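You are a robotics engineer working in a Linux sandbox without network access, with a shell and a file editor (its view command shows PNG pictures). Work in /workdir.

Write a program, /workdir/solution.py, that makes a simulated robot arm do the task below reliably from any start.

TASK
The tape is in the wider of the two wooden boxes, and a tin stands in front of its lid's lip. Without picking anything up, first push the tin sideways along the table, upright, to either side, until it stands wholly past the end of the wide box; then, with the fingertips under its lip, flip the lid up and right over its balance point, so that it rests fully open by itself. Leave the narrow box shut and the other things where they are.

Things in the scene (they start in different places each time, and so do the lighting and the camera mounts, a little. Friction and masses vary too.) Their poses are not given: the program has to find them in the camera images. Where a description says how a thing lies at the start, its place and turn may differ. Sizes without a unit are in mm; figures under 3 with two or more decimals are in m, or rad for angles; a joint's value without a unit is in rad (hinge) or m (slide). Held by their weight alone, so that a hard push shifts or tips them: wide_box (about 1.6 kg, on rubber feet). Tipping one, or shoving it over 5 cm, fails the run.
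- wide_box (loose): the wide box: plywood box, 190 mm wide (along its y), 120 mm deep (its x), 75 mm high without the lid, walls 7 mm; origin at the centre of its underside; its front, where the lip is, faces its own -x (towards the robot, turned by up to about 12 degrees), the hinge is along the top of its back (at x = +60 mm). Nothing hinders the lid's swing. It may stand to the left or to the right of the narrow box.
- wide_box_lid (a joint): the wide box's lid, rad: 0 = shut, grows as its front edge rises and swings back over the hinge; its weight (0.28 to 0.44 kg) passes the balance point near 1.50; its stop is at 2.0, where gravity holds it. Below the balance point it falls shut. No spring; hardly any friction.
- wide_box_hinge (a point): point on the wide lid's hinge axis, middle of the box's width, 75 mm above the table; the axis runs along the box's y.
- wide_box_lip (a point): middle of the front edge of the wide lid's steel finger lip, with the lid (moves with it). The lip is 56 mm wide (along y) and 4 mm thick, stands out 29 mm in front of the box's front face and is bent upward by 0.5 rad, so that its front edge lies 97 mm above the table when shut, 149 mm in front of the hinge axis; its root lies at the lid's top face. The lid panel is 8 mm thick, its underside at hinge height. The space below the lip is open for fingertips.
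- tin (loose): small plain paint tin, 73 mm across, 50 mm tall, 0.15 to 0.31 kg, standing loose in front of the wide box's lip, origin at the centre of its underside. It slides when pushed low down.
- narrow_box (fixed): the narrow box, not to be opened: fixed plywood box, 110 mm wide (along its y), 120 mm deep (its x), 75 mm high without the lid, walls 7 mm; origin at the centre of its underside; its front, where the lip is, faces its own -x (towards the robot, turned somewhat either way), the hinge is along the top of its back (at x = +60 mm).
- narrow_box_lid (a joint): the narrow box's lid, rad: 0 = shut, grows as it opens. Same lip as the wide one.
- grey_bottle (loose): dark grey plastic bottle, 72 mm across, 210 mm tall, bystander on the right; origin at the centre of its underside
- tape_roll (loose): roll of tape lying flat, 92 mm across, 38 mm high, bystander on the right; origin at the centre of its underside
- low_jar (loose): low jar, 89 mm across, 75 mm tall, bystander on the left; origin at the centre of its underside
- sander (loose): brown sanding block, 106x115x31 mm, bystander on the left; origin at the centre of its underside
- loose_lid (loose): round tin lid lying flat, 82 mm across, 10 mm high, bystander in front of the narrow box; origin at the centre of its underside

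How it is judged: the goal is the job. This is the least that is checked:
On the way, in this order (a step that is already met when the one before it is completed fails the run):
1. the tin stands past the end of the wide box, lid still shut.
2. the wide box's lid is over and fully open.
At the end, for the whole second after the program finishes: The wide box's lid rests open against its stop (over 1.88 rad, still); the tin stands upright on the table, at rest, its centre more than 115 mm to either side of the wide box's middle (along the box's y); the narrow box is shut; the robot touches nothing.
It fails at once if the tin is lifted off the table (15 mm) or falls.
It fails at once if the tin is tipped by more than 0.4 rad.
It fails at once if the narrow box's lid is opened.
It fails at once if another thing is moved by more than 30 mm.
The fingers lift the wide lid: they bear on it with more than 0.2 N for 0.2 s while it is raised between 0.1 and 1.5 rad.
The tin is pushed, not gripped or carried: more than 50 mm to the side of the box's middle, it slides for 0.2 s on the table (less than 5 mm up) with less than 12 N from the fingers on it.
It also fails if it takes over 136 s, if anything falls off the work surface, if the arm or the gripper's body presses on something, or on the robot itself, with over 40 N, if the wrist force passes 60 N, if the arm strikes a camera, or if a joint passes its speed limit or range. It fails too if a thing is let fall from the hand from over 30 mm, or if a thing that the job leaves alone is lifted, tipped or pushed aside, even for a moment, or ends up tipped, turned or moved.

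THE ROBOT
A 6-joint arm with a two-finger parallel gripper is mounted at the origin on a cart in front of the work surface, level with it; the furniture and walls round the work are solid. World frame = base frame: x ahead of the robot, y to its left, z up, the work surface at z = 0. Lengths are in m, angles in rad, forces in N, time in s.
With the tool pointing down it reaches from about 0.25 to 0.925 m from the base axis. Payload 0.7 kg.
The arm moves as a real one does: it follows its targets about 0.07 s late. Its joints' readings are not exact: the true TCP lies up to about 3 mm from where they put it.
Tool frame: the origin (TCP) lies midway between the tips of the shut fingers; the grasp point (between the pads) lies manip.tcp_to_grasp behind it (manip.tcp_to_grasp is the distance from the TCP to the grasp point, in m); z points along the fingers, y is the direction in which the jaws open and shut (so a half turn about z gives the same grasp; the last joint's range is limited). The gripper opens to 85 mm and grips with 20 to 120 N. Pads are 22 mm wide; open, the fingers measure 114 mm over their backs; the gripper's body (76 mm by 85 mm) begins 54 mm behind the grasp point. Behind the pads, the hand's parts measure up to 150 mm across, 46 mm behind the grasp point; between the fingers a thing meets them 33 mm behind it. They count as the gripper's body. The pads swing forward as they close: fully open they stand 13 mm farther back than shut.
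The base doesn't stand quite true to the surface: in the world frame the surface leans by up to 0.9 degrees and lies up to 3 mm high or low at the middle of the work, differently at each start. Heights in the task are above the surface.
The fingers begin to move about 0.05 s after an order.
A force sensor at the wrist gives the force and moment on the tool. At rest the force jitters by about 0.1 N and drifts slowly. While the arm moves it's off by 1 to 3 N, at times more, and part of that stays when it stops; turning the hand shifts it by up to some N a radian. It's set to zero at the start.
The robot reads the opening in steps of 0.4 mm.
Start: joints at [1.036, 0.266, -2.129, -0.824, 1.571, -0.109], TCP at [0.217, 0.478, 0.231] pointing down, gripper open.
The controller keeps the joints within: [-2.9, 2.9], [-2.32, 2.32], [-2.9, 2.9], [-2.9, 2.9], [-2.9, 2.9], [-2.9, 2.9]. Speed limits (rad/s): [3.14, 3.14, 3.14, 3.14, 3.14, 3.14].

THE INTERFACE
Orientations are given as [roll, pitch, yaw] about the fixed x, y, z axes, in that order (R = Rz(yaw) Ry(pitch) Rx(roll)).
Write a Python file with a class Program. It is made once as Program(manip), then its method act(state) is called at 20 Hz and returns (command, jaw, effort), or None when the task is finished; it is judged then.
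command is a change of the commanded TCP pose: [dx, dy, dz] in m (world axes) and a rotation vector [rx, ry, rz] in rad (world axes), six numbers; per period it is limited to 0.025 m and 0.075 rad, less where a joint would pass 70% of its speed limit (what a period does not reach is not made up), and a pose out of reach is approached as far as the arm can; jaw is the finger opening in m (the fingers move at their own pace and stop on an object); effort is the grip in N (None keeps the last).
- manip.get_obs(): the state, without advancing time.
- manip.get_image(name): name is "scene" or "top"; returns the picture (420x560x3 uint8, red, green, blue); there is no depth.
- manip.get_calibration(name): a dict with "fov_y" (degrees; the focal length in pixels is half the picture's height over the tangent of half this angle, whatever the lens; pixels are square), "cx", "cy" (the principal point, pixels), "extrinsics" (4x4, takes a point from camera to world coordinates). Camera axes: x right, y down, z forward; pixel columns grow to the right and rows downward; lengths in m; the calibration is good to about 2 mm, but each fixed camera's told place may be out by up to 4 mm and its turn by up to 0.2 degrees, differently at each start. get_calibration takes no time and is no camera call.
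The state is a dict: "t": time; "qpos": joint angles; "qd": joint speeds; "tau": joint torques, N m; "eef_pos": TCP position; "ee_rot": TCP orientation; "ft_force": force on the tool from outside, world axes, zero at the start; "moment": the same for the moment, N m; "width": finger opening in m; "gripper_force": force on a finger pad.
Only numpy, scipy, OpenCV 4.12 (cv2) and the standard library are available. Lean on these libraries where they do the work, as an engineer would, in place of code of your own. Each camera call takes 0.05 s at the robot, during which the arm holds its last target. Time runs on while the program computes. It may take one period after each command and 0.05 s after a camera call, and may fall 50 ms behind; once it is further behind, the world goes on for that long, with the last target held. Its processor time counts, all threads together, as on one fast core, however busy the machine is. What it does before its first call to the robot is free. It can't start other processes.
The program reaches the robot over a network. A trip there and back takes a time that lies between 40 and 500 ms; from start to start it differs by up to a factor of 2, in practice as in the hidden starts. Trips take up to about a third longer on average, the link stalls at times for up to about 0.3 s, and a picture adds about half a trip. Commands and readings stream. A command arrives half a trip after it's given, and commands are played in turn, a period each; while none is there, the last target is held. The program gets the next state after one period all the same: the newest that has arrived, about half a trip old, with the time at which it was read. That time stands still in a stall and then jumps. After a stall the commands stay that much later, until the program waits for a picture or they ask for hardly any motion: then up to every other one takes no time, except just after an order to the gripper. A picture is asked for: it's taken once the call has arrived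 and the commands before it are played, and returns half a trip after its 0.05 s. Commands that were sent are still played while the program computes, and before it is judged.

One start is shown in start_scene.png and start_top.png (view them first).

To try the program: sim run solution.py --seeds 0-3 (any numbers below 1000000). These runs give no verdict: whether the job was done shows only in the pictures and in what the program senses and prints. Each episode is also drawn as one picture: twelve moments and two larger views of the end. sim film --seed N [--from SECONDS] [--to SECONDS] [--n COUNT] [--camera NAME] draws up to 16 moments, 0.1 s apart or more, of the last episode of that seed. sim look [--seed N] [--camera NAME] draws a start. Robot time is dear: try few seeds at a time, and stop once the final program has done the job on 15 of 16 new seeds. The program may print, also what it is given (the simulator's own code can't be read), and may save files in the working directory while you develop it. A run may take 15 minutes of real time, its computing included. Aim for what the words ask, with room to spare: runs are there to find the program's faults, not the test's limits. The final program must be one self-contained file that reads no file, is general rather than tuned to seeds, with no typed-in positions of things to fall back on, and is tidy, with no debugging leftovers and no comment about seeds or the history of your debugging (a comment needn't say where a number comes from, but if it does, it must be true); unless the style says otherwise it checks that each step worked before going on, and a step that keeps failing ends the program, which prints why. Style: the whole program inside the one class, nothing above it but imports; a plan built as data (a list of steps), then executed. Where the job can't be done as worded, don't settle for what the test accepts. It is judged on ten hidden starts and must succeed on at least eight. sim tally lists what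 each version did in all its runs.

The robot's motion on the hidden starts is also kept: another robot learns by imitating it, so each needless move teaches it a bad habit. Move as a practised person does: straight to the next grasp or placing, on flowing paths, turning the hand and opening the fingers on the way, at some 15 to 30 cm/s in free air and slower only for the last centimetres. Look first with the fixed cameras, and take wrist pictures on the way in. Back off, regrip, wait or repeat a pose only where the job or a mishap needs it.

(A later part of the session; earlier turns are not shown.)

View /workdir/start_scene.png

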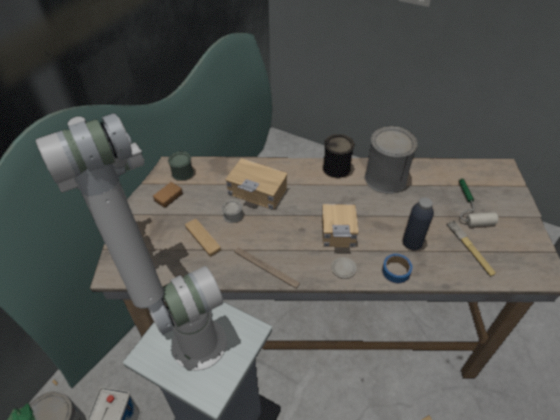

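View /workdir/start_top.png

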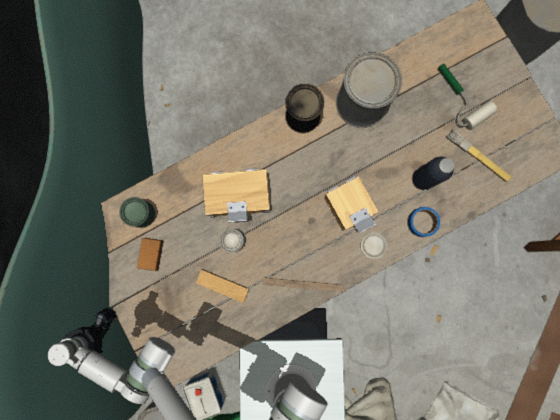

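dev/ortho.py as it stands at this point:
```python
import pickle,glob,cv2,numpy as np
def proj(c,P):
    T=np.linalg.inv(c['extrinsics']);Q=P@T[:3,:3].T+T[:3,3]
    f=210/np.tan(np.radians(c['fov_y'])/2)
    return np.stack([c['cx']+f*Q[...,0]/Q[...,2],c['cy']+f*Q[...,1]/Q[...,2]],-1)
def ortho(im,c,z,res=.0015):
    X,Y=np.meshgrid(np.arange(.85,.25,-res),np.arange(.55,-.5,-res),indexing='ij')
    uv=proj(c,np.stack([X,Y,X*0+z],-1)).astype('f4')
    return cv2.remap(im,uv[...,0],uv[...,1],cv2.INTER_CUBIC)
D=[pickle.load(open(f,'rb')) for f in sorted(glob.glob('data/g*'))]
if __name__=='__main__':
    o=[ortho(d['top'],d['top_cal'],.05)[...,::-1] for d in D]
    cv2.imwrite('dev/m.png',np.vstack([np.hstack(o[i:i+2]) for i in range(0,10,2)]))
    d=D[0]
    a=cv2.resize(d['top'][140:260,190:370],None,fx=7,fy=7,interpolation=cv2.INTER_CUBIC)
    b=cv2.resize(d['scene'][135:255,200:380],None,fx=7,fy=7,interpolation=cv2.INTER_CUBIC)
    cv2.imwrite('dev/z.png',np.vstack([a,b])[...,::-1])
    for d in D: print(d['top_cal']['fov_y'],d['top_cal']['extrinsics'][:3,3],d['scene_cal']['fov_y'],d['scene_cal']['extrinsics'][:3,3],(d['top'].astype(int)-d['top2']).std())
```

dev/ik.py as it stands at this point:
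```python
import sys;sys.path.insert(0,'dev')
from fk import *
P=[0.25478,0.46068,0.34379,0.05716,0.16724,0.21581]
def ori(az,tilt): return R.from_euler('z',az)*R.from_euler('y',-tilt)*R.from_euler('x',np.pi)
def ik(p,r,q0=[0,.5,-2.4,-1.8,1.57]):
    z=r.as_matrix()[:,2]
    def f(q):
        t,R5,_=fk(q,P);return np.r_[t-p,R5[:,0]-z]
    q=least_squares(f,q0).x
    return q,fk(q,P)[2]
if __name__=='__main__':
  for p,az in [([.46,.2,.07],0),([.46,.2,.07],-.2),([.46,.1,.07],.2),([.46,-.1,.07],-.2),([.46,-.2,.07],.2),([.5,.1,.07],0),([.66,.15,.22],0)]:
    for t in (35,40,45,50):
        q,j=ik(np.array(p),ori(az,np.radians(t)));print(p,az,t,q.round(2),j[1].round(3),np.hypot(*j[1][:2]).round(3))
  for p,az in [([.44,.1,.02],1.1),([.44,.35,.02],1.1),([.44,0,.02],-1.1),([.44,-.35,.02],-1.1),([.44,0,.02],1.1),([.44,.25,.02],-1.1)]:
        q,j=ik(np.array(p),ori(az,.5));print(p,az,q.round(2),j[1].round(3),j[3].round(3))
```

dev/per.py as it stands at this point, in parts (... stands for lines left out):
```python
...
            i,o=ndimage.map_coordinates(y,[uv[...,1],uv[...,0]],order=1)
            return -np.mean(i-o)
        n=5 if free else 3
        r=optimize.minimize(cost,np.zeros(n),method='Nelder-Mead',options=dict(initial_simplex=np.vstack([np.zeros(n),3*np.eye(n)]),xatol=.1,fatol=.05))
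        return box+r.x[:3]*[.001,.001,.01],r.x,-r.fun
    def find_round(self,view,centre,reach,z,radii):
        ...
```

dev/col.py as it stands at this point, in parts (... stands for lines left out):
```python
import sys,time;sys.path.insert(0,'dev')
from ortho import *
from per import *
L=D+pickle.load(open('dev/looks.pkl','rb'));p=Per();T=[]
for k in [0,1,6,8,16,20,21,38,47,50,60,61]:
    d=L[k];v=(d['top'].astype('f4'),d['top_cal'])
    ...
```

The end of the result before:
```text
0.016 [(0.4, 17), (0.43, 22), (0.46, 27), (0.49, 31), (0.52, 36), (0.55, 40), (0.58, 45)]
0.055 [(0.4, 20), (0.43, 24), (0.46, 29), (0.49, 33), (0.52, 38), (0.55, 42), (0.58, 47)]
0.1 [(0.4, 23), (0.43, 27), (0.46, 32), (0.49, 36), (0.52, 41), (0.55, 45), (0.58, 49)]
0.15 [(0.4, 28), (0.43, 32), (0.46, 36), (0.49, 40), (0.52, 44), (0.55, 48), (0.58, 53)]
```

```bash
cd /workdir; cat > solution.py <<'E'
import cv2
import numpy as np
from scipy import ndimage, optimize
from scipy.spatial.transform import Rotation


class Program:
    """Pushes the tin past the end of the wide box, then flips that box's lid open.

    A box is (x, y, yaw); its own frame has x from lip to hinge and y along the hinge.
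    A hand pose is (x, y, z, heading, tilt): the fingers lean `tilt` away from straight
    down, tips towards `heading`, and the jaws' axis stays level.
    A view is (image, calibration). Units: m, rad, s, N.
    """

    # The things.
    BOX_DEPTH, WIDE, NARROW = 0.120, 0.190, 0.110
    HINGE_X, HINGE_Z, LID_TOP, LID_STOP = 0.060, 0.075, 0.083, 2.0
    LIP_WIDTH, LIP_EDGE_X, LIP_PLATE_X = 0.056, -0.089, -0.032
    TIN_RADIUS, TIN_HEIGHT, TIN_RINGS = 0.0365, 0.050, (0.017, 0.038)
    LOOSE_LID_RADIUS, LOOSE_LID_HEIGHT, LOOSE_LID_RINGS = 0.041, 0.010, (0.026, 0.043)

    # The push: the half-open fingers cradle the tin, so that it cannot slip aside.
    CRADLE_GAP = 0.048
    CRADLE_TURN = np.radians(22)    # keeps the hand's knuckles away from the lip
    PUSH_TILT = np.radians(28)
    PUSH_HEIGHT = 0.016
    TIN_PAST_END = WIDE / 2 + TIN_RADIUS
    TIN_GOAL = TIN_PAST_END + 0.020

    # The flip: the shut fingertips follow the middle of the lip round the hinge.
    SHUT_GAP, PAD_HALF_WIDTH = 0.003, 0.011
    FLIP_RADIUS, FLIP_END, FLIP_TILT = 0.135, 1.80, np.radians(42)

    # Motion.
    PERIOD, TURN_RATE, TRAVEL_HEIGHT = 0.05, 1.2, 0.14
    FAST, MEDIUM, SLOW = 0.28, 0.16, 0.09
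    GRIP, FORCE_LIMIT, ATTEMPTS = 20.0, 20.0, 3

    def __init__(self, manip):
        self.manip = manip
        self.state = self.pose = self.jaw = None
        self.box = self.tin = self.side = self.room = self.loose_lid = None
        # "route" gives a step's waypoints; "check" gives None, or what is wrong.
        self.plan = [
            {"name": "find the box and the tin", "route": lambda retry: [], "check": self.survey},
            {"name": "push the tin aside", "route": self.push_route, "check": self.check_tin},
            {"name": "flip the lid open", "route": self.flip_route, "check": self.check_lid},
        ]
        self.commands = self.execute()

    def act(self, state):
        self.state = state
        return next(self.commands, None)

    # ------------------------------------------------------------------ execution

    def execute(self):
        self.jaw = self.state["width"]
        self.pose = self.measured_pose(self.state)
        for step in self.plan:
            for attempt in range(self.ATTEMPTS):
                if not (yield from self.follow(step["route"](attempt > 0), self.FORCE_LIMIT)):
                    print(f"{step['name']}: the hand met something and draws back")
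                    yield from self.follow(self.withdrawal(), np.inf)
                fault = step["check"]()
                if fault is None:
                    break
                print(f"{step['name']}, attempt {attempt + 1}: {fault}")
                self.pose = self.measured_pose(self.manip.get_obs())
            else:
                print(f"Stopping: could not {step['name']}: {fault}")
                return
        print("Done: the tin is past the end of the wide box and the lid is open.")

    def follow(self, route, force_limit):
        """Streams one flowing motion through (pose, speed, jaw) waypoints; False if blocked."""
        if not route:
            return True
        poses = np.array([self.pose] + [pose for pose, _, _ in route])
        durations = [
            max(np.linalg.norm(leg[:3]) / speed, np.linalg.norm(leg[3:]) / self.TURN_RATE, 1e-3)
            for leg, (_, speed, _) in zip(np.diff(poses, axis=0), route)
        ]
        knots = np.r_[0, np.cumsum(durations)]
        blend = 3    # periods on either side over which corners and speed changes are rounded
        times = np.arange(1 - blend, knots[-1] / self.PERIOD + blend + 1) * self.PERIOD
        path = np.column_stack([np.interp(times, knots, column) for column in poses.T])
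        path = ndimage.gaussian_filter1d(path, blend / 1.5, axis=0, mode="nearest", radius=blend)
        for time, pose in zip(times, path):
            if np.linalg.norm(self.state["ft_force"]) > force_limit:
                return False
            self.jaw = route[min(np.searchsorted(knots[1:], time), len(route) - 1)][2]
            turn = self.orientation(pose) * self.orientation(self.pose).inv()
            command = np.r_[pose[:3] - self.pose[:3], turn.as_rotvec()]
            self.pose = pose
            yield command, self.jaw, self.GRIP
        return True

    @staticmethod
    def orientation(pose):
        return Rotation.from_euler("xyz", [np.pi, -pose[4], pose[3]])

    @staticmethod
    def measured_pose(state):
        return np.r_[state["eef_pos"], state["ee_rot"][2], -state["ee_rot"][1]]

    # --------------------------------------------------------------------- routes

    def push_route(self, retry):
        """Round to the tin's side, down, along the box's front, and on to before the lip."""
        if self.tin is None:
            return self.clear_view_route()
        heading = self.box[2] + self.side * (np.pi / 2 - self.CRADLE_TURN)
        ahead = np.array([np.cos(heading), np.sin(heading), 0, 0, 0])
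        up = np.array([0, 0, 1.0, 0, 0])
        behind = (np.sqrt(self.TIN_RADIUS**2 - (self.CRADLE_GAP / 2) ** 2)
                  + self.PAD_HALF_WIDTH * np.cos(self.PUSH_TILT))
        touch, end = (np.r_[centre[:2], self.PUSH_HEIGHT, heading, self.PUSH_TILT] - behind * ahead
                      for centre in (self.tin, self.tin_goal(self.side)))
        above = touch - 0.045 * ahead + (self.TRAVEL_HEIGHT - self.PUSH_HEIGHT) * up
        gap = self.CRADLE_GAP
        leaving = end - 0.025 * ahead + 0.012 * up
        return [(pose, self.FAST, gap) for pose in self.swing(above)] + [
            (touch - 0.030 * ahead + 0.030 * up, self.FAST, gap),
            (touch - 0.020 * ahead, self.MEDIUM, gap),
            (touch, self.SLOW, gap),
            (end, self.SLOW, gap),
            (leaving, self.MEDIUM, gap),
            (self.before_lip(), self.FAST, self.SHUT_GAP),
        ]

    def flip_route(self, retry):
        """Scoop under the lip, carry it past the balance point, and draw back a little."""
        route = []
        if retry:
            route += [(self.tip_pose(-0.140, 0.170), self.FAST), (self.before_lip(), self.FAST)]
        route += [(self.tip_pose(self.LIP_EDGE_X - 0.004, 0.062), self.MEDIUM)]
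        for angle in np.linspace(-0.1, self.FLIP_END, 20):
            x = self.HINGE_X - self.FLIP_RADIUS * np.cos(angle)
            z = self.HINGE_Z + self.FLIP_RADIUS * np.sin(angle)
            lifting = 0.3 < angle < 1.4
            route += [(self.tip_pose(x, z), self.MEDIUM if lifting else self.SLOW)]
        route += [(self.tip_pose(x - 0.045, z + 0.025), self.MEDIUM)]
        return [(pose, speed, self.SHUT_GAP) for pose, speed in route]

    def clear_view_route(self):
        """Up and upright, which draws the elbow back out of the cameras' way."""
        pose = np.r_[0.75 * self.pose[:2], 0.25, self.pose[3], 0]
        if self.pose[2] > 0.24:
            return []
        return [(pose, self.FAST, self.jaw)]

    def withdrawal(self):
        back = -0.10 * self.orientation(self.pose).apply([0, 0, 1])
        return [(self.pose + np.r_[back, 0, 0], self.MEDIUM, self.jaw)]

    def swing(self, goal):
        """Poses along an arc about the robot's base, from the present pose to the goal."""
        start, end = (np.r_[np.hypot(p[0], p[1]), np.arctan2(p[1], p[0]), p[2:]] for p in (self.pose, goal))
        start[2] = max(start[2], self.TRAVEL_HEIGHT)
        return [np.r_[r * np.cos(bearing), r * np.sin(bearing), rest]
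                for r, bearing, *rest in np.linspace(start, end, 9)[1:]]

    def before_lip(self):
        return self.tip_pose(self.LIP_EDGE_X - 0.033, 0.100)

    def tip_pose(self, x, z):
        """The pose that puts the fingertips' upper edge at (x, 0, z) in the box's frame."""
        reach = np.linalg.norm(self.to_world(self.box, [x - 0.010, 0, z])[:2])
        # Near the base the arm's fourth joint limits the tilt; this keeps it 0.1 rad inside.
        tilt = min(self.FLIP_TILT, 0.50 + 2.55 * (reach - 0.46) + 1.15 * (z - 0.062))
        tcp = [x - self.PAD_HALF_WIDTH * np.cos(tilt), 0, z - self.PAD_HALF_WIDTH * np.sin(tilt)]
        return np.r_[self.to_world(self.box, tcp), self.box[2], tilt]

    def tin_goal(self, side):
        x = self.to_box(self.box, self.tin)[0]
        return self.to_world(self.box, [x, side * self.TIN_GOAL, self.TIN_HEIGHT])

    # --------------------------------------------------------------------- checks

    def survey(self):
        """Finds both boxes, the tin and the loose lid, and picks the side to push to."""
        view = self.look("top")
        box = self.find_box(view, self.WIDE)
        if box is None:
            return "the wide box is not to be seen"
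        self.box = self.refine_box(view, box)
        front = self.to_world(self.box, [self.LIP_EDGE_X - 1.5 * self.TIN_RADIUS, 0, self.TIN_HEIGHT])
        self.tin = self.find_rings(view, front, 0.06, self.TIN_RINGS)
        if self.tin is None:
            return "no tin is to be seen in front of the lip"
        narrow = self.find_box(view, self.NARROW, skip=self.box)
        if narrow is not None:
            front = self.to_world(narrow, [self.LIP_EDGE_X - self.LOOSE_LID_RADIUS, 0, self.LOOSE_LID_HEIGHT])
            self.loose_lid = self.find_rings(view, front, 0.06, self.LOOSE_LID_RINGS)
        self.room = room = self.room_to_push(view)
        inward = -1 if self.box[1] > 0 else 1
        # Where both sides leave ample room, the one towards the middle of the table is taken.
        self.side = max((inward, -inward), key=lambda side: min(room[side], 0.025))
        if room[self.side] < 0.004:
            return "there is no room for the tin on either side"
        return None

    def check_tin(self):
        expected = self.tin_goal(self.side) if self.tin is not None else None
        for camera in ("top", "scene"):
            self.tin = self.find_rings(self.look(camera), expected, 0.04, self.TIN_RINGS)
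            if self.tin is not None:
                break
        else:
            return "the tin is not to be seen"
        aside = self.side * self.to_box(self.box, self.tin)[1]
        if aside < self.TIN_PAST_END + 0.004:
            return f"the tin is only {1000 * aside:.0f} mm to the side"
        return None

    def check_lid(self):
        """The open lid shows as wood behind the hinge, beyond where an upright lid would."""
        view = self.look("top")
        along = np.linspace(0.085, 0.110, 6)[:, None]
        across = np.linspace(-0.08, 0.08, 33)
        lid = np.stack(np.broadcast_arrays(self.HINGE_X - along * np.cos(self.LID_STOP), across,
                                           self.HINGE_Z + along * np.sin(self.LID_STOP)), -1)
        share = np.mean(self.woodiness(view, self.to_world(self.box, lid)) > 0.6)
        if share > 0.3:
            return None
        return "the lid does not lie back against its stop"

    # ----------------------------------------------------------------- perception

    def look(self, camera):
        return self.manip.get_image(camera).astype(np.float32), self.manip.get_calibration(camera)

    @staticmethod
    def to_world(box, points):
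        c, s = np.cos(box[2]), np.sin(box[2])
        return np.asarray(points) @ [[c, s, 0], [-s, c, 0], [0, 0, 1]] + [box[0], box[1], 0]

    def to_box(self, box, points):
        return self.to_world([0, 0, -box[2]], np.asarray(points) - [box[0], box[1], 0])

    @staticmethod
    def grid(xs, ys, z):
        return np.stack(np.broadcast_arrays(xs[:, None], ys[None, :], z), -1)

    def work_area(self, cell, z):
        return self.grid(np.arange(0.26, 0.86, cell), np.arange(-0.60, 0.60, cell), z)

    @staticmethod
    def project(view, points):
        image, calibration = view
        pose = np.asarray(calibration["extrinsics"])
        focal = image.shape[0] / 2 / np.tan(np.radians(calibration["fov_y"]) / 2)
        seen = (points - pose[:3, 3]) @ pose[:3, :3]
        return focal * seen[..., :2] / seen[..., 2:] + [calibration["cx"], calibration["cy"]]

    def sample(self, view, points):
        pixels = self.project(view, points).astype(np.float32)
        colours = cv2.remap(view[0], pixels, None, cv2.INTER_CUBIC, borderMode=cv2.BORDER_REPLICATE)
        return colours.clip(0, 255)

    def tint(self, view, points, channel):
        """Log ratio of a channel to blue, less the table's; shadows hardly change it."""
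        def ratio(where):
            colours = cv2.GaussianBlur(self.sample(view, where), (0, 0), 0.8) + 4
            return np.log(colours[..., channel] / colours[..., 2])
        table = self.grid(np.arange(0.40, 0.65, 0.01), np.arange(-0.40, 0.40, 0.01), 0.0)
        return ratio(points) - np.median(ratio(table))

    def woodiness(self, view, points):
        """0 on the table, 1 on plywood."""
        return np.clip(self.tint(view, points, 1) / 0.16, 0, 1)

    def find_box(self, view, width, skip=None):
        """Rough pose of a shut box: its lid's outline, notched by the steel lip."""
        cell = 0.004
        area = self.work_area(cell, self.LID_TOP)
        wood = self.woodiness(view, area)
        if skip is not None:
            wood[np.all(np.abs(self.to_box(skip, area)[..., :2]) < [0.068, self.WIDE / 2 + 0.008], -1)] = 0
        span = np.arange(-33, 34) * cell
        best, box = 0.55, None
        for yaw in np.radians(np.arange(-44, 45, 4)):
            x, y, _ = np.moveaxis(self.to_box([0, 0, yaw], self.grid(span, span, 0.0)), -1, 0)
            outside = np.maximum(np.abs(x) - self.BOX_DEPTH / 2, np.abs(y) - width / 2)
            lip = (np.abs(y) < self.LIP_WIDTH / 2) & (x > self.LIP_EDGE_X) & (x < self.LIP_PLATE_X)
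            lid, surround = (outside < 0) & ~lip, (outside >= 0) & (outside < 0.02) | lip
            score = cv2.filter2D(wood, -1, lid / lid.sum() - surround / surround.sum(),
                                 borderType=cv2.BORDER_CONSTANT)
            peak = np.unravel_index(score.argmax(), score.shape)
            if score[peak] > best:
                best, box = score[peak], np.r_[area[peak][:2], yaw]
        return box

    def refine_box(self, view, box):
        """Fits the wide lid's four edges to the picture, to a fraction of a pixel."""
        a, b, lip = self.BOX_DEPTH / 2, self.WIDE / 2, self.LIP_WIDTH / 2 + 0.004
        edges = [((a, -b), (a, b), (1, 0)), ((-a, b), (a, b), (0, 1)), ((-a, -b), (a, -b), (0, -1)),
                 ((-a, lip), (-a, b), (-1, 0)), ((-a, -lip), (-a, -b), (-1, 0))]
        pairs = np.array([
            [[*(point + 0.0025 * sign * np.array(normal)), self.LID_TOP] for sign in (-1, 1)]
            for start, end, normal in edges
            for point in np.linspace(start, end, int(np.hypot(*np.subtract(end, start)) / 0.003))[1:-1]
        ])
        yellow = cv2.GaussianBlur(view[0] @ np.float32([0.5, 0.5, -0.6]), (0, 0), 0.6)
        scale = np.array([0.001, 0.001, 0.01])

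        def cost(shift):
            pixels = self.project(view, self.to_world(box + shift * scale, pairs))
            inner, outer = ndimage.map_coordinates(yellow, [pixels[..., 1], pixels[..., 0]], order=1).T
            return np.mean(outer - inner)

        options = {"initial_simplex": np.vstack([np.zeros(3), 3 * np.eye(3)]), "xatol": 0.1, "fatol": 0.05}
        return box + optimize.minimize(cost, np.zeros(3), method="Nelder-Mead", options=options).x * scale

    def find_rings(self, view, near, reach, radii):
        """Centre of a round top within reach of a point: where the edges round it are concentric."""
        cell = 0.0015
        span = np.arange(-reach - radii[1] - 0.005, reach + radii[1] + 0.005, cell)
        area = self.grid(near[0] + span, near[1] + span, near[2])
        gx, gy = np.gradient(np.log(cv2.GaussianBlur(self.sample(view, area).mean(2), (0, 0), 0.8) + 8))
        strength = gx**2 + gy**2 + 0.015**2
        size = int(radii[1] / cell) + 1
        x, y = np.mgrid[-size:size + 1, -size:size + 1] * cell
        radius = np.hypot(x, y) + 1e-9
        weight = ((radius > radii[0]) & (radius < radii[1])) / radius
        weight /= weight.sum() * radius**2
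        score = (cv2.filter2D((gx**2 - gy**2) / strength, -1, weight * (x**2 - y**2))
                 + cv2.filter2D(2 * gx * gy / strength, -1, weight * 2 * x * y))
        score[np.hypot(span[:, None], span) > reach] = -1
        peak = np.unravel_index(score.argmax(), score.shape)
        return area[peak] if score[peak] > 0.28 else None

    def room_to_push(self, view):
        """For each side, the least gap between the pushed tin and anything that is not bare table."""
        cell = 0.003
        area = self.work_area(cell, 0.02)
        red = self.tint(view, area, 0)
        slats = cv2.morphologyEx(red, cv2.MORPH_TOPHAT, np.ones((11, 1), np.uint8)) > 0.10
        taken = (red < -0.13) | (self.woodiness(view, area) > 0.7) | slats
        taken = ndimage.binary_opening(taken, np.ones((3, 3)))
        local = self.to_box(self.box, area)
        taken[(local[..., 0] > self.LIP_EDGE_X - 0.02) & (np.abs(local[..., 1]) < 0.06)] = False
        taken[np.linalg.norm((area - self.tin)[..., :2], axis=-1) < self.TIN_RADIUS + 0.015] = False
        if self.loose_lid is not None:
            taken |= np.linalg.norm((area - self.loose_lid)[..., :2], axis=-1) < self.LOOSE_LID_RADIUS
        distance = ndimage.distance_transform_edt(~taken, sampling=cell)
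        room = {}
        for side in (1, -1):
            track = (np.linspace(self.tin, self.tin_goal(side), 30) - area[0, 0])[:, :2] / cell
            room[side] = ndimage.map_coordinates(distance, track.T, order=1).min() - self.TIN_RADIUS
        self.taken = taken
        return room
E
cat > dev/off.py <<'E'
import sys,time;sys.path[:0]=['dev','.']
from ortho import *
from ik import ik,ori,fk,P
from solution import Program
np.set_printoptions(precision=3,suppress=True,linewidth=200)
L=D+pickle.load(open('dev/looks.pkl','rb'));T=[]
class M:
    def __init__(s,d):s.d=d
    def get_image(s,n):return s.d[n]
    def get_calibration(s,n):return s.d[n+'_cal']
def hand(gap):
    # conservative outline of the hand in the tool frame
    g=gap/2;pts=[]
    for back,hy,hx in [(0,g+.008,.011),(.02,g+.012,.012),(.037,g+.02,.014),(.051,g+.034,.02),(.073,.5*(g+.034+.068),.02),(.096,.068,.02),(.073,.043,.038),(.16,.043,.038)]:
        for u in np.linspace(-1,1,7):
            for s in(-1,1): pts+=[[s*hx,u*hy,-back],[u*hx,s*hy,-back]]
    return np.array(pts)
def boxd(p,b,W,w):
    l=p.to_box(b,W);f=lambda c,h:np.linalg.norm(np.maximum(abs(l-c)-h,0),axis=-1).min()
    return min(f([0,0,.0415],[.06,w/2,.0415]),*[f([-.06-.029*u,0,.081+.014*u],[.002,.028,.002]) for u in np.linspace(0,1,8)])
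for k,d in enumerate(L):
    p=Program(M(d));t0=time.process_time();f=p.survey();t1=time.process_time()-t0
    if p.side is None: print(k,f);T.append(T[-1]*0);continue
    v=p.look('top');nb=p.find_box(v,.11,p.box)
    im=p.sample(v,p.work_area(.003,.02)).astype('u1');im[p.taken]=im[p.taken]//2+[120,0,0]
    for q in(p.tin,p.tin_goal(p.side)):cv2.circle(im,(int((q[1]+.6)/.003),int((q[0]-.26)/.003)),12,(0,255,0))
    im=im[::-1,::-1,::-1].copy();cv2.putText(im,str(k),(3,20),0,.6,(255,255,0));T.append(im)
    p.state=D[0]['st'];p.pose=p.measured_pose(p.state);Q=[];cl=1;cn=1;q=p.state['qpos'][:5];mx=0;wz=1;n=[]
    if len(sys.argv)>1:
      for rt in(p.push_route,p.flip_route):
        for c,j,_ in p.follow(rt(False),20):
            r=p.orientation(p.pose);q,J=ik(p.pose[:3],r,q);Q.append(q);wz=min(wz,J[1][2]);mx=max(mx,np.linalg.norm(c[3:]))
            W=r.apply(hand(.048))+p.pose[:3]
            if rt==p.push_route: cl=min(cl,boxd(p,p.box,W,.19))
            cn=min(cn,boxd(p,nb,W,.11))
        n.append(len(Q)/20)
      Q=np.array(Q);print('    q3 %.2f q4 %.2f qd %.2f rot %.3f wz %.3f clear %.3f narrow %.3f'%(Q[:,2].min(),Q[:,3].min(),abs(np.diff(Q,axis=0)).max()*20,mx,wz,cl,cn),n,end='  ')
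    print(k,f,p.box,p.side,{a:round(float(b),3) for a,b in p.room.items()},p.loose_lid is not None,'%.2f'%t1)
for h in(0,1):cv2.imwrite('dev/m%d.png'%h,np.vstack([np.hstack(T[i:i+5]) for i in range(35*h,35*h+35,5)]))
E
python3 dev/off.py 1
```

View /workdir/dev/m0.png

View /workdir/dev/m1.png

```text
    q3 -2.44 q4 -2.58 qd 1.14 rot 0.060 wz 0.112 clear 0.010 narrow 0.166 [6.3, 9.6]  0 None [ 0.643  0.146 -0.197] -1 {1: 0.043, -1: 0.046} True 0.16
    q3 -2.51 q4 -2.49 qd 1.34 rot 0.060 wz 0.127 clear 0.020 narrow 0.083 [6.9, 10.2]  1 None [ 0.624 -0.172  0.18 ] 1 {1: 0.053, -1: -0.036} True 0.15
    q3 -2.46 q4 -2.58 qd 1.15 rot 0.060 wz 0.113 clear 0.013 narrow 0.302 [6.1, 9.4]  2 None [ 0.625  0.179 -0.165] -1 {1: 0.012, -1: 0.047} True 0.14
    q3 -2.56 q4 -2.64 qd 1.17 rot 0.060 wz 0.117 clear 0.016 narrow 0.094 [7.1, 10.4]  3 None [ 0.622 -0.167  0.033] 1 {1: 0.052, -1: 0.02} True 0.15
    q3 -2.41 q4 -2.53 qd 1.13 rot 0.060 wz 0.113 clear 0.014 narrow 0.158 [6.35, 9.65]  4 None [ 0.648  0.171 -0.172] -1 {1: 0.03, -1: 0.046} True 0.15
    q3 -2.57 q4 -2.70 qd 1.11 rot 0.060 wz 0.113 clear 0.008 narrow 0.111 [6.8, 10.1]  5 None [ 0.613 -0.181 -0.09 ] 1 {1: 0.043, -1: 0.024} True 0.15
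    q3 -2.59 q4 -2.69 qd 1.01 rot 0.060 wz 0.120 clear 0.020 narrow 0.138 [5.65, 8.95]  6 None [ 0.596  0.165 -0.048] -1 {1: 0.044, -1: 0.032} True 0.15
    q3 -2.67 q4 -2.79 qd 1.22 rot 0.060 wz 0.132 clear 0.015 narrow 0.027 [5.95, 9.25]  7 None [ 0.594 -0.109 -0.109] -1 {1: -0.036, -1: 0.046} True 0.15
    q3 -2.58 q4 -2.73 qd 1.02 rot 0.060 wz 0.115 clear 0.013 narrow 0.240 [5.65, 8.95]  8 None [0.588 0.209 0.114] -1 {1: 0.031, -1: 0.048} True 0.14
    q3 -2.51 q4 -2.62 qd 1.23 rot 0.060 wz 0.115 clear 0.016 narrow 0.083 [6.95, 10.25]  9 None [ 0.648 -0.126  0.109] 1 {1: 0.04, -1: 0.046} True 0.14
    q3 -2.39 q4 -2.49 qd 1.14 rot 0.060 wz 0.114 clear 0.018 narrow 0.229 [6.4, 9.7]  10 None [ 0.649  0.179 -0.189] -1 {1: 0.043, -1: 0.053} True 0.15
    q3 -2.66 q4 -2.72 qd 1.12 rot 0.060 wz 0.127 clear 0.017 narrow 0.102 [6.35, 9.65]  11 None [ 0.608 -0.088  0.025] 1 {1: 0.051, -1: 0.051} True 0.14
    q3 -2.69 q4 -2.68 qd 1.13 rot 0.060 wz 0.146 clear 0.020 narrow 0.275 [5.7, 9.0]  12 None [ 0.563  0.146 -0.084] -1 {1: 0.016, -1: 0.028} True 0.15
    q3 -2.41 q4 -2.38 qd 1.30 rot 0.060 wz 0.126 clear 0.014 narrow 0.082 [7.35, 10.65]  13 None [ 0.649 -0.208  0.139] 1 {1: 0.047, -1: -0.036} True 0.15
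    q3 -2.38 q4 -2.49 qd 1.13 rot 0.060 wz 0.113 clear 0.012 narrow 0.240 [5.8, 9.1]  14 None [ 0.651  0.189 -0.154] -1 {1: 0.02, -1: 0.043} True 0.15
    q3 -2.50 q4 -2.69 qd 1.03 rot 0.060 wz 0.107 clear 0.017 narrow 0.242 [5.95, 9.25]  15 None [ 0.623  0.187 -0.005] -1 {1: 0.013, -1: 0.05} True 0.15
    q3 -2.74 q4 -2.70 qd 1.17 rot 0.060 wz 0.147 clear 0.019 narrow 0.079 [6.6, 9.9]  16 None [ 0.574 -0.123 -0.006] 1 {1: 0.036, -1: 0.026} True 0.15
    q3 -2.75 q4 -2.83 qd 1.37 rot 0.060 wz 0.150 clear 0.014 narrow 0.218 [5.65, 8.95]  17 None [0.57  0.078 0.092] -1 {1: 0.021, -1: 0.045} True 0.15
    q3 -2.41 q4 -2.59 qd 1.08 rot 0.060 wz 0.108 clear 0.013 narrow 0.330 [6.0, 9.3]  18 None [ 0.652  0.184 -0.065] -1 {1: -0.002, -1: 0.047} True 0.14
    q3 -2.56 q4 -2.66 qd 1.16 rot 0.060 wz 0.116 clear 0.010 narrow 0.085 [6.7, 10.0]  19 None [ 0.606 -0.217 -0.07 ] 1 {1: 0.043, -1: 0.002} True 0.14
    q3 -2.61 q4 -2.70 qd 1.07 rot 0.060 wz 0.116 clear 0.017 narrow 0.099 [6.8, 10.1]  20 None [ 0.618 -0.13  -0.002] 1 {1: 0.049, -1: 0.026} True 0.14
    q3 -2.69 q4 -2.73 qd 1.16 rot 0.060 wz 0.137 clear 0.024 narrow 0.228 [5.7, 9.0]  21 None [0.568 0.169 0.065] -1 {1: -0.0, -1: 0.016} True 0.14
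    q3 -2.43 q4 -2.44 qd 1.27 rot 0.060 wz 0.124 clear 0.013 narrow 0.298 [5.8, 9.1]  22 None [ 0.593  0.244 -0.199] -1 {1: -0.036, -1: 0.041} True 0.15
    q3 -2.58 q4 -2.72 qd 0.98 rot 0.060 wz 0.116 clear 0.011 narrow 0.156 [5.9, 9.2]  23 None [0.594 0.19  0.042] -1 {1: 0.042, -1: 0.046} True 0.15
    q3 -2.74 q4 -2.66 qd 1.05 rot 0.060 wz 0.152 clear 0.019 narrow 0.098 [7.1, 10.4]  24 None [ 0.572 -0.115  0.08 ] 1 {1: 0.036, -1: 0.033} True 0.15
    q3 -2.49 q4 -2.47 qd 1.35 rot 0.060 wz 0.127 clear 0.015 narrow 0.081 [7.6, 10.9]  25 None [ 0.617 -0.21   0.125] 1 {1: 0.049, -1: -0.036} True 0.15
    q3 -2.49 q4 -2.77 qd 0.98 rot 0.060 wz 0.104 clear 0.018 narrow 0.131 [5.7, 9.0]  26 None [0.643 0.149 0.176] -1 {1: 0.052, -1: 0.053} True 0.15
    q3 -2.52 q4 -2.65 qd 1.04 rot 0.060 wz 0.112 clear 0.013 narrow 0.200 [6.25, 9.55]  27 None [ 0.605  0.198 -0.058] -1 {1: -0.01, -1: 0.046} True 0.15
    q3 -2.65 q4 -2.75 qd 1.08 rot 0.060 wz 0.125 clear 0.010 narrow 0.111 [7.05, 10.35]  28 None [ 0.603 -0.115 -0.115] 1 {1: 0.042, -1: 0.042} True 0.15
    q3 -2.45 q4 -2.67 qd 1.08 rot 0.060 wz 0.107 clear 0.010 narrow 0.188 [5.8, 9.1]  29 None [ 0.654  0.106 -0.147] -1 {1: 0.042, -1: 0.043} True 0.15
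    q3 -2.48 q4 -2.76 qd 1.00 rot 0.060 wz 0.104 clear 0.014 narrow 0.127 [5.6, 8.9]  30 None [0.652 0.125 0.058] -1 {1: 0.049, -1: 0.047} True 0.15
    q3 -2.48 q4 -2.74 qd 1.01 rot 0.060 wz 0.105 clear 0.018 narrow 0.187 [6.05, 9.35]  31 None [0.643 0.149 0.025] -1 {1: 0.05, -1: 0.053} True 0.15
    q3 -2.69 q4 -2.73 qd 1.16 rot 0.060 wz 0.140 clear 0.011 narrow 0.117 [5.7, 9.0]  32 None [ 0.584  0.068 -0.119] -1 {1: 0.046, -1: 0.045} True 0.15
    q3 -2.55 q4 -2.75 qd 1.04 rot 0.060 wz 0.109 clear 0.013 narrow 0.086 [6.15, 9.45]  33 None [ 0.626 -0.142 -0.127] -1 {1: 0.009, -1: 0.015} True 0.15
    q3 -2.52 q4 -2.63 qd 1.21 rot 0.060 wz 0.115 clear 0.017 narrow 0.096 [7.05, 10.35]  34 None [ 0.643 -0.128  0.096] 1 {1: 0.05, -1: 0.047} True 0.15
    q3 -2.41 q4 -2.56 qd 1.09 rot 0.060 wz 0.110 clear 0.018 narrow 0.163 [6.1, 9.4]  35 None [ 0.652  0.169 -0.132] -1 {1: 0.051, -1: 0.054} True 0.15
    q3 -2.51 q4 -2.76 qd 1.01 rot 0.060 wz 0.105 clear 0.021 narrow 0.136 [5.95, 9.25]  36 None [0.645 0.111 0.186] -1 {1: 0.054, -1: 0.054} True 0.14
    q3 -2.53 q4 -2.77 qd 1.12 rot 0.060 wz 0.105 clear 0.019 narrow 0.070 [5.45, 8.75]  37 None [0.631 0.159 0.16 ] 1 {1: 0.051, -1: -0.011} True 0.15
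    q3 -2.65 q4 -2.57 qd 1.07 rot 0.060 wz 0.145 clear 0.015 narrow 0.101 [6.95, 10.25]  38 None [ 0.546 -0.253 -0.042] 1 {1: 0.027, -1: -0.036} True 0.15
    q3 -2.67 q4 -2.63 qd 1.03 rot 0.060 wz 0.140 clear 0.019 narrow 0.087 [7.1, 10.4]  39 None [ 0.595 -0.101  0.155] 1 {1: 0.049, -1: 0.05} True 0.15
    q3 -2.50 q4 -2.66 qd 1.17 rot 0.060 wz 0.111 clear 0.019 narrow 0.081 [7.05, 10.35]  40 None [ 0.645 -0.175 -0.039] 1 {1: 0.051, -1: 0.005} True 0.15
    q3 -2.51 q4 -2.57 qd 1.09 rot 0.060 wz 0.121 clear 0.014 narrow 0.226 [6.2, 9.5]  41 None [ 0.585  0.215 -0.144] -1 {1: 0.022, -1: 0.038} True 0.15
    q3 -2.45 q4 -2.47 qd 1.27 rot 0.060 wz 0.121 clear 0.016 narrow 0.085 [6.65, 9.95]  42 there is no room for the tin on either side [ 0.653 -0.164  0.148] 1 {1: 0.003, -1: -0.017} True 0.17
    q3 -2.41 q4 -2.64 qd 1.01 rot 0.060 wz 0.105 clear 0.017 narrow 0.288 [6.15, 9.45]  43 None [0.662 0.174 0.027] -1 {1: 0.048, -1: 0.047} True 0.16
    q3 -2.65 q4 -2.61 qd 1.06 rot 0.060 wz 0.140 clear 0.015 narrow 0.079 [6.85, 10.15]  44 None [ 0.588 -0.142  0.11 ] 1 {1: 0.045, -1: 0.023} True 0.16
    q3 -2.53 q4 -2.77 qd 0.99 rot 0.060 wz 0.105 clear 0.014 narrow 0.158 [5.8, 9.1]  45 None [0.632 0.146 0.189] -1 {1: 0.048, -1: 0.048} True 0.16
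    q3 -2.54 q4 -2.76 qd 1.15 rot 0.060 wz 0.106 clear 0.011 narrow 0.076 [6.05, 9.35]  46 None [ 0.641  0.053 -0.055] 1 {1: 0.045, -1: -0.009} True 0.15
    q3 -2.49 q4 -2.71 qd 1.03 rot 0.060 wz 0.104 clear 0.015 narrow 0.079 [5.5, 8.8]  47 None [0.655 0.148 0.042] 1 {1: 0.051, -1: 0.012} True 0.16
    q3 -2.56 q4 -2.74 qd 1.01 rot 0.060 wz 0.111 clear 0.012 narrow 0.242 [5.65, 8.95]  48 None [0.586 0.232 0.168] -1 {1: 0.024, -1: 0.045} True 0.16
    q3 -2.55 q4 -2.55 qd 1.04 rot 0.060 wz 0.132 clear 0.010 narrow 0.305 [5.8, 9.1]  49 None [ 0.571  0.206 -0.17 ] -1 {1: 0.008, -1: 0.03} True 0.17
    q3 -2.58 q4 -2.70 qd 1.11 rot 0.060 wz 0.107 clear 0.012 narrow 0.082 [6.1, 9.4]  50 None [ 0.644  0.125 -0.11 ] 1 {1: 0.042, -1: 0.022} True 0.17
    q3 -2.50 q4 -2.77 qd 0.97 rot 0.060 wz 0.104 clear 0.017 narrow 0.062 [6.2, 9.5]  51 None [ 0.657 -0.044 -0.133] -1 {1: 0.023, -1: 0.044} True 0.16
    q3 -2.49 q4 -2.53 qd 1.28 rot 0.060 wz 0.121 clear 0.015 narrow 0.083 [6.95, 10.25]  52 None [ 0.647 -0.131  0.179] 1 {1: 0.052, -1: -0.026} True 0.16
    q3 -2.44 q4 -2.66 qd 1.04 rot 0.060 wz 0.106 clear 0.018 narrow 0.192 [5.75, 9.05]  53 None [0.635 0.217 0.055] -1 {1: 0.035, -1: 0.052} True 0.16
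    q3 -2.52 q4 -2.72 qd 1.14 rot 0.060 wz 0.108 clear 0.018 narrow 0.086 [7.35, 10.65]  54 None [ 0.628 -0.213 -0.169] 1 {1: 0.049, -1: 0.01} True 0.16
    q3 -2.59 q4 -2.67 qd 1.11 rot 0.060 wz 0.109 clear 0.011 narrow 0.076 [5.85, 9.15]  55 None [ 0.641  0.147 -0.12 ] 1 {1: 0.044, -1: 0.008} True 0.16
    q3 -2.39 q4 -2.45 qd 1.16 rot 0.060 wz 0.116 clear 0.025 narrow 0.299 [6.3, 9.6]  56 None [ 0.614  0.275 -0.071] -1 {1: 0.047, -1: 0.048} True 0.16
    q3 -2.47 q4 -2.56 qd 1.21 rot 0.060 wz 0.115 clear 0.019 narrow 0.100 [7.05, 10.35]  57 None [ 0.647 -0.192  0.016] 1 {1: 0.052, -1: 0.01} True 0.15
    q3 -2.55 q4 -2.66 qd 1.16 rot 0.060 wz 0.114 clear 0.015 narrow 0.091 [6.8, 10.1]  58 None [ 0.634 -0.127  0.064] 1 {1: 0.047, -1: 0.03} True 0.15
    q3 -2.57 q4 -2.75 qd 0.99 rot 0.060 wz 0.110 clear 0.017 narrow 0.258 [6.05, 9.35]  59 None [0.611 0.159 0.093] -1 {1: 0.043, -1: 0.049} True 0.16
    q3 -2.59 q4 -2.65 qd 0.95 rot 0.060 wz 0.127 clear 0.018 narrow 0.243 [6.05, 9.35]  60 None [ 0.579  0.193 -0.071] -1 {1: -0.036, -1: 0.041} True 0.16
    q3 -2.73 q4 -2.61 qd 0.98 rot 0.060 wz 0.160 clear 0.012 narrow 0.074 [7.35, 10.65]  61 None [ 0.555 -0.154  0.074] 1 {1: 0.014, -1: 0.006} True 0.15
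    q3 -2.54 q4 -2.70 qd 1.04 rot 0.060 wz 0.112 clear 0.011 narrow 0.076 [6.45, 9.75]  62 None [ 0.636 -0.142  0.012] -1 {1: 0.01, -1: 0.015} True 0.15
    q3 -2.46 q4 -2.71 qd 1.00 rot 0.060 wz 0.104 clear 0.019 narrow 0.061 [5.35, 8.65]  63 None [0.655 0.174 0.139] 1 {1: 0.051, -1: -0.014} True 0.15
    q3 -2.40 q4 -2.53 qd 1.10 rot 0.060 wz 0.111 clear 0.020 narrow 0.271 [6.05, 9.35]  64 None [ 0.654  0.179 -0.133] -1 {1: 0.036, -1: 0.044} True 0.16
    q3 -2.49 q4 -2.77 qd 0.98 rot 0.060 wz 0.104 clear 0.018 narrow 0.180 [5.85, 9.15]  65 None [0.654 0.086 0.05 ] -1 {1: 0.052, -1: 0.052} True 0.15
    q3 -2.57 q4 -2.69 qd 1.11 rot 0.060 wz 0.112 clear 0.019 narrow 0.068 [6.75, 10.05]  66 None [ 0.599 -0.241 -0.171] 1 {1: 0.008, -1: -0.015} True 0.15
    q3 -2.69 q4 -2.74 qd 1.10 rot 0.060 wz 0.134 clear 0.013 narrow 0.102 [7.05, 10.35]  67 None [ 0.583 -0.149 -0.126] 1 {1: 0.047, -1: 0.045} True 0.14
    q3 -2.66 q4 -2.78 qd 1.21 rot 0.060 wz 0.129 clear 0.011 narrow 0.075 [5.95, 9.25]  68 None [ 0.606 -0.017  0.038] -1 {1: -0.011, -1: 0.043} True 0.15
    q3 -2.46 q4 -2.64 qd 1.14 rot 0.060 wz 0.109 clear 0.015 narrow 0.089 [7.4, 10.7]  69 None [ 0.656 -0.182 -0.088] 1 {1: 0.047, -1: 0.017} True 0.15
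```

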